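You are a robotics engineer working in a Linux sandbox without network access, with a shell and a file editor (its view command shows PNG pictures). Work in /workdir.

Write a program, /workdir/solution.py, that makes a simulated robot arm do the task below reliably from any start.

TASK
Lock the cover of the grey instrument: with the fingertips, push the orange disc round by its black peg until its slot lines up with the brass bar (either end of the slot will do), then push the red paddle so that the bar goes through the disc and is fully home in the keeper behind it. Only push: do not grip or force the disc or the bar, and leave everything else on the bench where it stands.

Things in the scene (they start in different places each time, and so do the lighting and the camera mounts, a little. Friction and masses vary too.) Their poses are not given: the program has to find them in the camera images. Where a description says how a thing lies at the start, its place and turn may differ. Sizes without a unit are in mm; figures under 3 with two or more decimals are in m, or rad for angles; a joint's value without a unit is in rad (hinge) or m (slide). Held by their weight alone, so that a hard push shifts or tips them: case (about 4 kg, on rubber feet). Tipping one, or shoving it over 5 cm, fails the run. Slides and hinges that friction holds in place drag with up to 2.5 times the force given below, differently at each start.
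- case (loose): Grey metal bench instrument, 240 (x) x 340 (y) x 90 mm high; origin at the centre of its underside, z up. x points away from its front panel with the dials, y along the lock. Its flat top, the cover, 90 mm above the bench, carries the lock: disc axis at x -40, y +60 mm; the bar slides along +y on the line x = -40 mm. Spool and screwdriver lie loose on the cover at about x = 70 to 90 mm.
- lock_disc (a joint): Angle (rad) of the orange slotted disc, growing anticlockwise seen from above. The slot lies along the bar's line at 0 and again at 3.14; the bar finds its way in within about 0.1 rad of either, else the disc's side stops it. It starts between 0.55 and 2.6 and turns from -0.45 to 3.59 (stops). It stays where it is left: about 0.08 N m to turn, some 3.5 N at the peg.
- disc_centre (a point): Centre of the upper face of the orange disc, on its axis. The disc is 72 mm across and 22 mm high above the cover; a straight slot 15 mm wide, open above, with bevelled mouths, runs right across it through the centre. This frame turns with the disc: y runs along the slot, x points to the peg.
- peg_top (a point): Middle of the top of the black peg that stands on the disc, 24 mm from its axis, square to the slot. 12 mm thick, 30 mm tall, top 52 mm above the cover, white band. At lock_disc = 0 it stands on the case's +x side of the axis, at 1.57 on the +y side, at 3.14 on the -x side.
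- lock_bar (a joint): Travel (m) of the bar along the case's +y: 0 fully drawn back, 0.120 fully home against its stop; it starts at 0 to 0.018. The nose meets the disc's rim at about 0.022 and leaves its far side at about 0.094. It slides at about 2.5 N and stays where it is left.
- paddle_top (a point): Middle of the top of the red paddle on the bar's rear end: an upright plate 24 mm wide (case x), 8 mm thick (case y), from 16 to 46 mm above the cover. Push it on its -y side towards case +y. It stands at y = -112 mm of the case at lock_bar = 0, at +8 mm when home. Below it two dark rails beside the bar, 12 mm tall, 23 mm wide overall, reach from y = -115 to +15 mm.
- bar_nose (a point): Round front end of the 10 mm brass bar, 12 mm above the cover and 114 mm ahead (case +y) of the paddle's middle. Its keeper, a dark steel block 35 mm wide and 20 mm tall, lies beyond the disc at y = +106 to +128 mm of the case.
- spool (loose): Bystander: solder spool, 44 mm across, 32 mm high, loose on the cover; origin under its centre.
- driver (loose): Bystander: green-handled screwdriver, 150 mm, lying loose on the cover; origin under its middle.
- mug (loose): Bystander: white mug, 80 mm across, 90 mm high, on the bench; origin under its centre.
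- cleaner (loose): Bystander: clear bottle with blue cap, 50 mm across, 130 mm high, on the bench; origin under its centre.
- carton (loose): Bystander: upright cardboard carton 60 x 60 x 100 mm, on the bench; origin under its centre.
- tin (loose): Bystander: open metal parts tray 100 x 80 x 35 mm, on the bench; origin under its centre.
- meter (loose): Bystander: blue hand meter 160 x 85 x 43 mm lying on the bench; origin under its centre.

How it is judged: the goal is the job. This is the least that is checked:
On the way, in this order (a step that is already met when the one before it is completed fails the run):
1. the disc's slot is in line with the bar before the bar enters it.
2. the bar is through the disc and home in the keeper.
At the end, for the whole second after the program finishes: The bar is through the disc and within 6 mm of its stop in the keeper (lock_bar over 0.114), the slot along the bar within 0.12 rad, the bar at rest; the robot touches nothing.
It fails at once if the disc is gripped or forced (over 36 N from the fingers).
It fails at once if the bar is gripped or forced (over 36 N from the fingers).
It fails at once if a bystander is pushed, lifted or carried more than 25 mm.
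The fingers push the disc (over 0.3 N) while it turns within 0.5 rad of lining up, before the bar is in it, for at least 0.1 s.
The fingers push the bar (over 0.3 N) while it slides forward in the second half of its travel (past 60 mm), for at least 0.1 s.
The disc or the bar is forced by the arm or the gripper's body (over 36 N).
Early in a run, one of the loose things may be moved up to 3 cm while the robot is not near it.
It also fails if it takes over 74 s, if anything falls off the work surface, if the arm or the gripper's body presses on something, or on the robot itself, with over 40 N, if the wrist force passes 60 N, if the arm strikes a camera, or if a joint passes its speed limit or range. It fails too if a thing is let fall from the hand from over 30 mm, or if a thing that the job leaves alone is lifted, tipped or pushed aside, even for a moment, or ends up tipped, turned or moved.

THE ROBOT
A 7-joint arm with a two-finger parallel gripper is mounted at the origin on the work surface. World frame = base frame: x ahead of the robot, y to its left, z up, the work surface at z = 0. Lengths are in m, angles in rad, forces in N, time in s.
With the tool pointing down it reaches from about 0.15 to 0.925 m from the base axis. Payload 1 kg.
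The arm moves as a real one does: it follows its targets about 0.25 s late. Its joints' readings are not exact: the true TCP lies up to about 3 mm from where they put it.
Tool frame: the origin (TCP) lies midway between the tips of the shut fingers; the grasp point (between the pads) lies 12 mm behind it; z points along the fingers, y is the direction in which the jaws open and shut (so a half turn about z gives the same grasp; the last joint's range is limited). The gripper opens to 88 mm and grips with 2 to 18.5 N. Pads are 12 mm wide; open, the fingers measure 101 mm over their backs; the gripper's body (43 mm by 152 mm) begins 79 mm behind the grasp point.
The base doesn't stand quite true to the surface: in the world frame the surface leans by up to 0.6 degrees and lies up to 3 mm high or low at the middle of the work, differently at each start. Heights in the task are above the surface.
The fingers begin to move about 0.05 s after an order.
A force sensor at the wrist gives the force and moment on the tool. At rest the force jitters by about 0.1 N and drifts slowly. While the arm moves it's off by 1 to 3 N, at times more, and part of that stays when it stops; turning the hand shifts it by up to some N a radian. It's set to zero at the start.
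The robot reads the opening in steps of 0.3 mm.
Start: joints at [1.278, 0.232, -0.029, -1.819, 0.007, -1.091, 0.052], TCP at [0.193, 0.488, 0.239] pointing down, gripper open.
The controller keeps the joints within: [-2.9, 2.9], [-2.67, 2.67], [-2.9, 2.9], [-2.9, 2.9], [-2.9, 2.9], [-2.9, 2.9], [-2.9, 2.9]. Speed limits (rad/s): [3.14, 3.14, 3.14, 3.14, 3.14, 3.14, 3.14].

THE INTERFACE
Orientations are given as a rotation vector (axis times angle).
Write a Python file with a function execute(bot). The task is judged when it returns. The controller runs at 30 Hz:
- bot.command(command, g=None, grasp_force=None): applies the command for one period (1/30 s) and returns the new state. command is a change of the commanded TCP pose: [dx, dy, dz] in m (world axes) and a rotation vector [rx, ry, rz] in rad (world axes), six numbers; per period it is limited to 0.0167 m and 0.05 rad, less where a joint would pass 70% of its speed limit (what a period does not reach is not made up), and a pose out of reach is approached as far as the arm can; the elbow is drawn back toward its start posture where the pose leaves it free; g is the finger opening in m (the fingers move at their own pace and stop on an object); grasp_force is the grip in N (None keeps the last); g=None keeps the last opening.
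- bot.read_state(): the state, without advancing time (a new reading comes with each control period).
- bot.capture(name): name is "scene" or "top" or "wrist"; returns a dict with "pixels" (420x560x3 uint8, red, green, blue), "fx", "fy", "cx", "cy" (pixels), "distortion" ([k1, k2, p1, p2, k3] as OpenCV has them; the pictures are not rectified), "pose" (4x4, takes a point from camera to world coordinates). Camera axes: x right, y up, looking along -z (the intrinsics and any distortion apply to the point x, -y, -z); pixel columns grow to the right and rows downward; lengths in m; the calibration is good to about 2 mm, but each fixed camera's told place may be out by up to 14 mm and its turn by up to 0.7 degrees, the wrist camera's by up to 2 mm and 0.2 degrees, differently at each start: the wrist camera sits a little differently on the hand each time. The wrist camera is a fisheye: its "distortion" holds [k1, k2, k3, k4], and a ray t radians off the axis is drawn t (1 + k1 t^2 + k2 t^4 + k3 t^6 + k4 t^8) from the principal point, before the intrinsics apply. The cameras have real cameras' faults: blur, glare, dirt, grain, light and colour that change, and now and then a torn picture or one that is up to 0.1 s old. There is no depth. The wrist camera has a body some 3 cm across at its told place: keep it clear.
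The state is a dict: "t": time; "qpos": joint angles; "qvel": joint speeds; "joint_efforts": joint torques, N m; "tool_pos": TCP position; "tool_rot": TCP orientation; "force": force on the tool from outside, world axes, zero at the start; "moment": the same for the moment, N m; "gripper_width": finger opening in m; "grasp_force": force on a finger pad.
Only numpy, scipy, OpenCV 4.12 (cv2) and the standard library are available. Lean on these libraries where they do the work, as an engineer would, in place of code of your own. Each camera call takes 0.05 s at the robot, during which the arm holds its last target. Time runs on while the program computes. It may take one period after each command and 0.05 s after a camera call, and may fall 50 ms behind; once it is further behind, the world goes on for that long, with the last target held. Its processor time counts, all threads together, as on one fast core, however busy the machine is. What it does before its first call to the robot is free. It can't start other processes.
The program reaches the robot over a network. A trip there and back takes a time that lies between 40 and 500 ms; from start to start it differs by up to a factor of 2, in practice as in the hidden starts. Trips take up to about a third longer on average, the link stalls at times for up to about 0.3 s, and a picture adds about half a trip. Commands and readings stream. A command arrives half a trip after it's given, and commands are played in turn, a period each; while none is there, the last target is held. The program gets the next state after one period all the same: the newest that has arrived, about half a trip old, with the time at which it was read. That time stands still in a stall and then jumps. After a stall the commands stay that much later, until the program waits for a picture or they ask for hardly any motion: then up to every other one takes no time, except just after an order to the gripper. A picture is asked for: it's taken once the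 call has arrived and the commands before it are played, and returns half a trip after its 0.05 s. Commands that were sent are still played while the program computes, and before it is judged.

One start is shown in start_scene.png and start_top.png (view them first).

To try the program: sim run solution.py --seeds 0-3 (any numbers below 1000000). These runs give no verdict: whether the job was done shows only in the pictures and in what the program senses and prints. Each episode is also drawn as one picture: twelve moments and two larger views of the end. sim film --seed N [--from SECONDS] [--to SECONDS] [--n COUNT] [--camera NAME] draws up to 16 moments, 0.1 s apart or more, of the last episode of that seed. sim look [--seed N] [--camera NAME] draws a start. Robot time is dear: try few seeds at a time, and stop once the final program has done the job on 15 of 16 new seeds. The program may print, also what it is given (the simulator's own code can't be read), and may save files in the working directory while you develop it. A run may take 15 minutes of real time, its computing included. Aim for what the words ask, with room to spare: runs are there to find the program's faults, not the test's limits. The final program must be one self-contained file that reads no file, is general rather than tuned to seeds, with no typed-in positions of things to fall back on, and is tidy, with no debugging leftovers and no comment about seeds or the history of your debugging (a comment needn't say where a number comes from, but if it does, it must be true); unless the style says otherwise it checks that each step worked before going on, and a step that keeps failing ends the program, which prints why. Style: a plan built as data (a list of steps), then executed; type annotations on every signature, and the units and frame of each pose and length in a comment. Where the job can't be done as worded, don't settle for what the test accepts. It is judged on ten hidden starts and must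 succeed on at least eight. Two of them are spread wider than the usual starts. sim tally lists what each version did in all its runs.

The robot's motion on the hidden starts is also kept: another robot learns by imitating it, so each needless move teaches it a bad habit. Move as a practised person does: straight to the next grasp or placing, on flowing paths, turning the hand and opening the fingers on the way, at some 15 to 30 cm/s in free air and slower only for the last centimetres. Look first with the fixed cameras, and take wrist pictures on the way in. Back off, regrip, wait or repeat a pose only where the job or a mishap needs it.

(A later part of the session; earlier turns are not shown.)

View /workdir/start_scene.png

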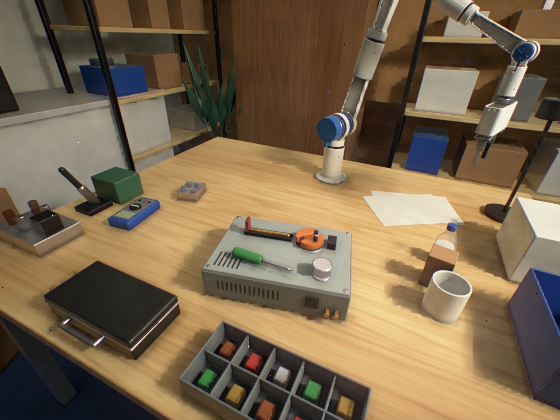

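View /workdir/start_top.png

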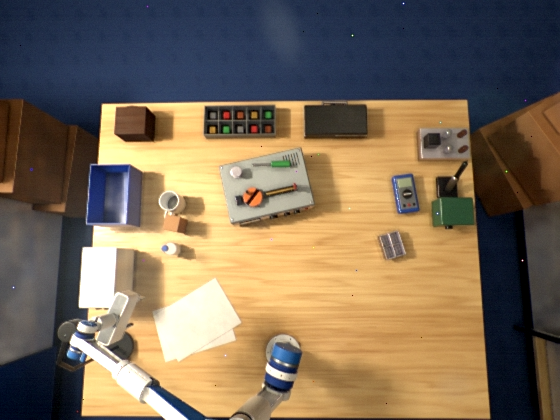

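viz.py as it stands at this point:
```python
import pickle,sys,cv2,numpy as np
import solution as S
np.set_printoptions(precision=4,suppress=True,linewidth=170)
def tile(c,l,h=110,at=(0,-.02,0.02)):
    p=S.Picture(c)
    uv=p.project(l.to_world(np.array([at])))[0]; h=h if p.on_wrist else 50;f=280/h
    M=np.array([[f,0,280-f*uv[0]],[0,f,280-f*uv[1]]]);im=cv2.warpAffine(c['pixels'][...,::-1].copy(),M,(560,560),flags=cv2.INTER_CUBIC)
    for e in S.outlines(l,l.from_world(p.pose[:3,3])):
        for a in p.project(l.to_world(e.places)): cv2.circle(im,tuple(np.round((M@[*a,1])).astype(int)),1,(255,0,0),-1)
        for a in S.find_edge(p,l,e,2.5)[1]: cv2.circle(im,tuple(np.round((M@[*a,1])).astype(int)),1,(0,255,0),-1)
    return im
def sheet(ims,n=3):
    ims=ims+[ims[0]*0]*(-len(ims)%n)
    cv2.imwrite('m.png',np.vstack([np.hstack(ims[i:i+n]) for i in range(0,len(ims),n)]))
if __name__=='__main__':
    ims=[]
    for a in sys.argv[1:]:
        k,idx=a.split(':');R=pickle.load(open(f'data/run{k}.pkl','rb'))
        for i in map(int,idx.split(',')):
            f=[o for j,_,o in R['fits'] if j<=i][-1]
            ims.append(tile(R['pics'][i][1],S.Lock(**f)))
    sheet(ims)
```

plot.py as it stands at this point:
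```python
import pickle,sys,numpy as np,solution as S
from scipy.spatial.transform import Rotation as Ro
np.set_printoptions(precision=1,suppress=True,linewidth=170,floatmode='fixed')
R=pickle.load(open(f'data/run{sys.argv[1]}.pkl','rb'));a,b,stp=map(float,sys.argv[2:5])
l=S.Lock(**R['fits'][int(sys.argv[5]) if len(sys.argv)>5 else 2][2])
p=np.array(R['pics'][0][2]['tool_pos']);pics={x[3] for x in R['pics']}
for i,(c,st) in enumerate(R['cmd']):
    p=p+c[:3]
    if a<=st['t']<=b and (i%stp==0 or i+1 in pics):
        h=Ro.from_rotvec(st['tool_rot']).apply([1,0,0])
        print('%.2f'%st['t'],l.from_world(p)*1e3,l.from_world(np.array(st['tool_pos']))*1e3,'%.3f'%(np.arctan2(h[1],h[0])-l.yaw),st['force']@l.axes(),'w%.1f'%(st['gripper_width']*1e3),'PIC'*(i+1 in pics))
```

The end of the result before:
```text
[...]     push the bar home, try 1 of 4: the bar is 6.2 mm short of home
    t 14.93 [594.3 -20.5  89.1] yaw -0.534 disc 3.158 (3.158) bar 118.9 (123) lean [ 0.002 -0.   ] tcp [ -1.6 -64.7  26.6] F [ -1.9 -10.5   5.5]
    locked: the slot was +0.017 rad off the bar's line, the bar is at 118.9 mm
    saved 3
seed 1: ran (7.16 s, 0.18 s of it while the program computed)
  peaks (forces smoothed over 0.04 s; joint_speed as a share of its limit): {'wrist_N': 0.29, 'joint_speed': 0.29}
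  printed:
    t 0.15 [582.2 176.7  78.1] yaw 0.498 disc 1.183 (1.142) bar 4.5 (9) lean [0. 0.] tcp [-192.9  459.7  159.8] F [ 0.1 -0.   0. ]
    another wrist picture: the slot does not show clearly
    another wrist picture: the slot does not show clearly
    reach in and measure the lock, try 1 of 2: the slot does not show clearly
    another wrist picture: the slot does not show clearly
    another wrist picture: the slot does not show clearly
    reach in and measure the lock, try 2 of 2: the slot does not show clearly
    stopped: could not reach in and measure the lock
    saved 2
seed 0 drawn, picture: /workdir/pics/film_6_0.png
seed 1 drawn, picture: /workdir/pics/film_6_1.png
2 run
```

```bash
cd /workdir; python3 viz.py 3:2,3,4,5 2:1,2; python3 plot.py 3 5.5 17 3 4
```

View /workdir/m.png

View /workdir/pics/film_6_1.png

```text
5.53 [-6.6 26.1 31.9] [ 2.3 27.4 33.6] -1.097 [ 1.2 -2.5  0.5] w0.5 
5.62 [-9.4 25.1 32.0] [-0.2 27.3 31.8] -1.010 [ 0.7 -1.9 -0.1] w0.5 
5.71 [-12.1  23.9  32.0] [-2.4 27.1 31.3] -0.930 [ 2.2 -2.4  0.4] w0.5 
5.82 [-14.6  22.3  32.0] [-4.0 27.2 31.3] -0.818 [ 5.2 -0.5 -2.5] w0.5 
5.92 [-16.9  20.6  32.0] [-5.6 27.6 31.8] -0.712 [ 6.5  0.7 -1.5] w0.5 
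6.02 [-18.6  19.0  32.0] [-8.2 27.1 32.0] -0.605 [ 5.6  1.7 -1.9] w0.5 
6.12 [-19.7  17.8  32.0] [-11.2  26.1  32.0] -0.490 [ 5.5  2.0 -2.2] w0.5 
6.22 [-20.6  16.9  32.0] [-13.5  25.1  32.1] -0.398 [ 6.0  1.0 -1.8] w0.5 
6.32 [-21.0  16.4  32.0] [-15.6  23.8  32.0] -0.312 [ 4.8  1.7 -1.4] w0.5 
6.42 [-21.0  16.3  32.0] [-17.3  22.7  32.0] -0.241 [ 4.1  2.3 -2.3] w0.5 
6.53 [-21.0  16.3  32.0] [-18.6  21.6  32.0] -0.184 [ 4.5  1.9 -2.0] w0.5 
6.55 [-21.0  16.3  32.0] [-18.9  21.4  32.0] -0.174 [ 4.3  1.9 -1.9] w0.5 PIC
6.83 [-21.0  16.3  32.0] [-20.9  18.9  32.1] -0.125 [ 4.3  3.1 -2.9] w0.5 
6.92 [-21.3  16.0  32.0] [-21.3  18.2  32.1] -0.121 [ 3.8  3.0 -3.2] w0.5 
7.03 [-22.1  15.3  32.0] [-21.6  18.0  32.2] -0.119 [ 3.9  2.7 -3.3] w0.5 
7.12 [-23.2  14.3  32.0] [-21.8  17.9  32.3] -0.114 [ 3.7  2.7 -3.2] w0.5 
7.23 [-24.3  13.3  32.0] [-22.1  17.3  32.4] -0.103 [ 3.6  4.0 -4.0] w0.5 
7.33 [-25.4  12.2  32.0] [-22.8  15.9  32.4] -0.087 [ 3.2  4.4 -3.9] w0.5 
7.43 [-26.4  11.4  32.0] [-23.6  14.5  32.4] -0.059 [ 3.3  3.9 -4.1] w0.5 
7.53 [-26.9  10.9  32.0] [-24.3  13.3  32.4] -0.028 [ 3.7  4.2 -3.9] w0.5 
7.62 [-27.0  10.8  32.0] [-24.9  12.4  32.6] -0.003 [ 3.9  3.9 -3.9] w0.5 
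7.72 [-27.0  10.8  32.0] [-25.6  11.6  32.8] 0.027 [ 3.3  3.6 -3.3] w0.5 
7.82 [-27.0  10.8  32.0] [-26.1  11.3  33.0] 0.045 [ 3.8  3.9 -2.9] w0.5 
7.92 [-27.0  10.8  32.0] [-26.3  11.0  33.0] 0.057 [ 3.9  3.7 -2.4] w0.5 
7.97 [-27.0  10.8  32.0] [-26.4  11.0  33.0] 0.061 [ 4.0  3.1 -2.6] w0.5 PIC
8.24 [-27.0  10.8  32.0] [-26.7  11.0  33.1] 0.067 [ 4.0  3.0 -1.3] w0.5 
8.34 [-26.7  11.0  32.2] [-26.8  11.0  33.1] 0.068 [ 3.9  2.9 -1.0] w0.5 
8.44 [-25.6  12.1  33.5] [-26.9  11.0  33.1] 0.068 [ 3.8  2.7 -1.3] w0.5 
8.54 [-24.1  13.4  38.4] [-27.1  11.0  33.1] 0.068 [ 4.0  2.8 -1.1] w0.5 
8.65 [-22.9  14.5  48.1] [-27.4  11.0  33.3] 0.068 [ 3.3  1.8 -1.9] w0.5 
8.74 [-21.8  14.2  59.4] [-27.7  11.0  34.2] 0.068 [ 1.6  1.1 -1.6] w0.5 
8.84 [-20.2   5.8  67.2] [-26.5  11.1  37.4] 0.067 [ 1.0 -0.5 -0.9] w0.5 
8.94 [-17.8 -13.9  70.1] [-24.0  11.8  45.2] 0.066 [ 1.0 -1.6 -0.5] w0.5 
9.05 [-15.1 -38.5  70.8] [-22.3  11.8  55.5] 0.068 [ 1.1 -1.3 -0.1] w0.5 
9.14 [-12.3 -63.3  71.4] [-20.7   5.8  62.6] 0.067 [ 1.6 -0.1  0.4] w0.5 
9.24 [ -9.6 -88.1  72.0] [-17.4  -8.8  67.9] 0.061 [ 1.4 -0.2 -0.4] w0.5 
9.34 [  -6.8 -113.0   72.6] [-15.1 -29.9  70.1] 0.052 [ 1.9  0.0 -0.2] w0.5 
9.43 [  -4.1 -137.7   73.1] [-12.9 -50.9  71.4] 0.044 [ 1.1 -0.2  0.8] w0.5 
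9.55 [  -1.8 -159.9   72.2] [ -9.7 -77.8  72.7] 0.034 [ 1.6 -0.5 -0.6] w0.5 
9.64 [  -0.7 -175.1   67.7] [ -7.4 -99.1  73.4] 0.025 [ 3.5 -1.4  0.5] w0.5 
9.73 [  -0.5 -183.0   60.2] [  -5.6 -117.2   73.8] 0.018 [ 1.6 -0.7 -0.3] w0.5 
9.83 [  -0.4 -185.8   52.3] [  -3.4 -136.7   73.8] 0.012 [ 1.4 -0.4  0.3] w0.5 
9.94 [  -0.4 -185.8   44.3] [  -1.5 -156.3   71.7] 0.005 [ 1.0 -0.6 -0.8] w0.5 
10.03 [  -0.4 -185.2   36.3] [  -0.6 -168.6   68.3] 0.002 [ 0.9  0.2 -0.8] w0.5 
10.14 [  -0.4 -184.3   29.6] [  -0.4 -177.5   61.3] 0.000 [ 1.4 -0.3 -0.6] w0.5 
10.24 [  -0.3 -182.3   26.4] [  -0.4 -181.5   53.5] 0.001 [ 0.5 -0.8  0.4] w0.5 
10.34 [  -0.3 -179.5   25.9] [  -0.4 -183.4   45.5] 0.000 [ 1.5 -1.2 -0.3] w0.5 
10.43 [  -0.3 -176.5   25.9] [  -0.4 -184.3   38.8] -0.000 [ 1.7 -0.6 -0.1] w0.5 
10.55 [  -0.4 -173.5   25.9] [  -0.4 -184.0   32.4] -0.001 [ 1.6 -0.8  0.2] w0.5 
10.62 [  -0.4 -170.5   25.9] [  -0.3 -182.9   29.9] -0.002 [ 1.8 -1.1  0.2] w0.5 
10.74 [  -0.4 -167.5   25.9] [  -0.2 -179.9   28.1] -0.002 [ 1.8 -1.2  0.3] w0.5 
10.85 [  -0.4 -164.5   25.9] [  -0.5 -176.6   27.2] -0.001 [ 1.3 -1.3 -0.1] w0.5 
10.94 [  -0.4 -161.5   25.9] [  -1.0 -173.8   26.6] -0.000 [ 1.7 -1.1 -0.4] w0.5 
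11.05 [  -0.4 -158.5   25.9] [  -1.3 -170.5   26.2] 0.000 [ 1.9 -0.6 -0.2] w0.5 
11.14 [  -0.4 -155.4   26.0] [  -1.1 -168.8   26.3] 0.000 [ 0.6 -5.7  0.7] w0.5 
11.24 [  -0.4 -151.1   26.0] [  -1.1 -167.8   26.3] -0.003 [ 0.2 -6.7  0.7] w0.5 
11.34 [  -0.4 -144.5   26.0] [  -1.1 -165.9   26.3] -0.004 [-0.3 -6.7  0.9] w0.5 
11.44 [  -0.4 -136.6   26.0] [  -1.1 -163.7   26.3] -0.006 [ 0.1 -7.1  0.8] w0.5 
11.54 [  -0.4 -128.6   26.1] [  -1.2 -160.2   26.3] -0.006 [ 0.1 -7.0  1.1] w0.5 
11.65 [  -0.4 -120.6   26.1] [  -1.2 -154.9   26.3] -0.007 [-0.2 -6.8  2.5] w0.5 
11.74 [  -0.4 -112.6   26.1] [  -1.2 -149.2   26.3] -0.007 [ 0.4 -7.6  2.1] w0.5 
11.82 [  -0.4 -104.6   26.1] [  -1.2 -143.3   26.4] -0.006 [-0.9 -7.4  2.5] w0.5 
11.93 [ -0.4 -96.6  26.2] [  -1.2 -135.1   26.4] -0.006 [ 0.3 -6.8  2.6] w0.5 
12.04 [ -0.4 -88.6  26.2] [  -1.3 -126.6   26.4] -0.006 [-1.1 -7.2  2.5] w0.5 
12.14 [ -0.4 -80.9  26.2] [  -1.3 -118.7   26.5] -0.006 [-0.8 -6.9  2.6] w0.5 
12.23 [ -0.4 -75.4  26.3] [  -1.3 -111.4   26.5] -0.006 [-1.5 -6.8  3.5] w0.5 
12.34 [ -0.4 -72.7  26.3] [  -1.3 -102.7   26.5] -0.006 [-1.7 -6.6  3.7] w0.5 
12.45 [ -0.4 -71.1  26.3] [ -1.4 -94.2  26.6] -0.005 [-2.3 -7.1  4.0] w0.5 
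12.54 [ -0.4 -69.6  26.3] [ -1.4 -87.9  26.6] -0.005 [-1.8 -6.3  3.9] w0.5 
12.64 [ -0.4 -68.1  26.3] [ -1.4 -82.7  26.6] -0.005 [-2.0 -6.5  3.9] w0.5 
12.74 [ -0.4 -66.7  26.3] [ -1.4 -79.2  26.6] -0.005 [-1.6 -6.6  4.0] w0.5 
12.85 [ -0.4 -65.7  26.3] [ -1.4 -76.6  26.6] -0.005 [-1.7 -6.6  3.8] w0.5 
12.94 [ -0.4 -65.5  26.3] [ -1.4 -74.8  26.6] -0.005 [-1.4 -6.7  3.7] w0.5 
13.04 [ -0.4 -65.4  26.3] [ -1.4 -73.2  26.7] -0.005 [-1.3 -6.6  4.0] w0.5 
13.15 [ -0.4 -65.4  26.3] [ -1.4 -71.7  26.7] -0.005 [-1.2 -6.5  3.7] w0.5 
13.24 [ -0.4 -65.4  26.3] [ -1.4 -70.9  26.7] -0.005 [-1.6 -6.6  3.7] w0.5 
13.34 [ -0.4 -65.4  26.3] [ -1.4 -70.4  26.7] -0.004 [-1.7 -6.6  3.8] w0.5 PIC
13.64 [ -0.4 -65.3  26.3] [ -1.4 -69.8  26.7] -0.004 [-1.6 -6.8  3.5] w0.5 
13.74 [ -0.4 -64.7  26.3] [ -1.4 -69.8  26.7] -0.004 [-1.5 -6.7  3.7] w0.5 
13.84 [ -0.4 -63.4  26.3] [ -1.4 -69.7  26.7] -0.004 [-1.6 -6.7  3.6] w0.5 
13.94 [ -0.4 -61.9  26.3] [ -1.4 -69.5  26.7] -0.004 [-2.0 -6.8  3.7] w0.5 
14.05 [ -0.4 -60.4  26.3] [ -1.4 -69.0  26.7] -0.004 [-2.1 -6.6  3.7] w0.5 
14.15 [ -0.4 -59.1  26.3] [ -1.4 -68.1  26.7] -0.004 [-2.1 -6.3  3.8] w0.5 
14.25 [ -0.4 -58.4  26.3] [ -1.4 -67.0  26.7] -0.004 [-1.9 -6.6  4.0] w0.5 
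14.35 [ -0.4 -58.2  26.3] [ -1.4 -65.7  26.7] -0.005 [-1.8 -6.6  3.9] w0.5 
14.44 [ -0.4 -58.2  26.3] [ -1.5 -65.1  26.7] -0.005 [-1.7 -8.2  4.4] w0.5 
14.54 [ -0.4 -58.2  26.3] [ -1.5 -65.1  26.7] -0.005 [-1.8 -9.5  5.1] w0.5 
14.64 [ -0.4 -58.2  26.3] [ -1.5 -65.1  26.7] -0.006 [ -1.9 -10.2   5.1] w0.5 
14.71 [ -0.4 -58.2  26.3] [ -1.5 -65.1  26.7] -0.006 [ -1.9 -10.1   5.4] w0.5 PIC
14.97 [ -0.4 -58.2  26.3] [ -1.5 -65.0  26.7] -0.006 [ -2.0 -10.7   5.7] w0.5 
15.06 [ -0.4 -58.6  26.5] [ -1.5 -65.0  26.7] -0.006 [ -2.2 -10.4   5.5] w0.5 
15.16 [ -0.4 -60.1  27.8] [ -1.5 -65.0  26.7] -0.006 [ -2.1 -10.5   5.4] w0.5 
15.27 [ -0.4 -62.1  32.7] [ -1.5 -65.1  26.7] -0.006 [ -2.0 -10.3   5.5] w0.5 
15.37 [ -0.4 -63.5  42.5] [ -1.5 -65.1  26.7] -0.006 [-1.6 -9.7  4.8] w0.5 
15.46 [ -0.4 -64.7  54.3] [ -1.6 -65.1  26.9] -0.004 [ 1.3 -8.4 -1.2] w0.5 
15.57 [ -0.4 -65.6  66.2] [ -2.5 -65.1  29.4] -0.003 [ 2.4 -5.3 -4.2] w0.5 
15.65 [ -0.3 -66.1  78.2] [ -2.6 -64.7  35.9] -0.002 [ 2.5 -4.6 -3.9] w0.5 
15.76 [ -0.3 -66.2  88.6] [ -1.3 -64.1  48.3] -0.000 [ 2.1 -2.7 -2.7] w0.5 
15.86 [ -0.3 -66.2  94.1] [  0.3 -61.7  61.5] 0.002 [ 1.5 -0.2 -0.5] w0.5 
15.97 [ -0.3 -66.2  95.1] [  0.2 -61.9  74.2] 0.003 [ 1.4 -0.4 -0.5] w0.5 
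16.07 [ -0.3 -66.2  95.1] [ -0.1 -62.7  83.5] 0.003 [ 2.0 -1.0 -0.0] w0.5 
16.16 [ -0.3 -66.2  95.1] [ -0.2 -63.3  89.3] 0.003 [ 1.4 -0.8 -0.2] w0.5 
16.27 [ -0.3 -66.2  95.1] [ -0.5 -63.9  92.8] 0.002 [ 1.7 -1.2  0.1] w0.5 
16.35 [ -0.3 -66.2  95.1] [ -0.6 -64.5  94.1] 0.002 [ 1.3 -1.1  0.1] w0.5 
16.40 [ -0.3 -66.2  95.1] [ -0.5 -64.9  94.5] 0.001 [ 1.1 -1.4 -0.1] w0.5 
16.56 [ -0.3 -66.2  95.1] [ -0.5 -65.5  95.3] 0.000 [ 1.4 -0.9 -0.3] w0.5 
16.66 [ -0.3 -66.2  95.1] [ -0.4 -65.6  95.5] 0.000 [ 1.4 -0.7 -0.2] w0.5 PIC
```

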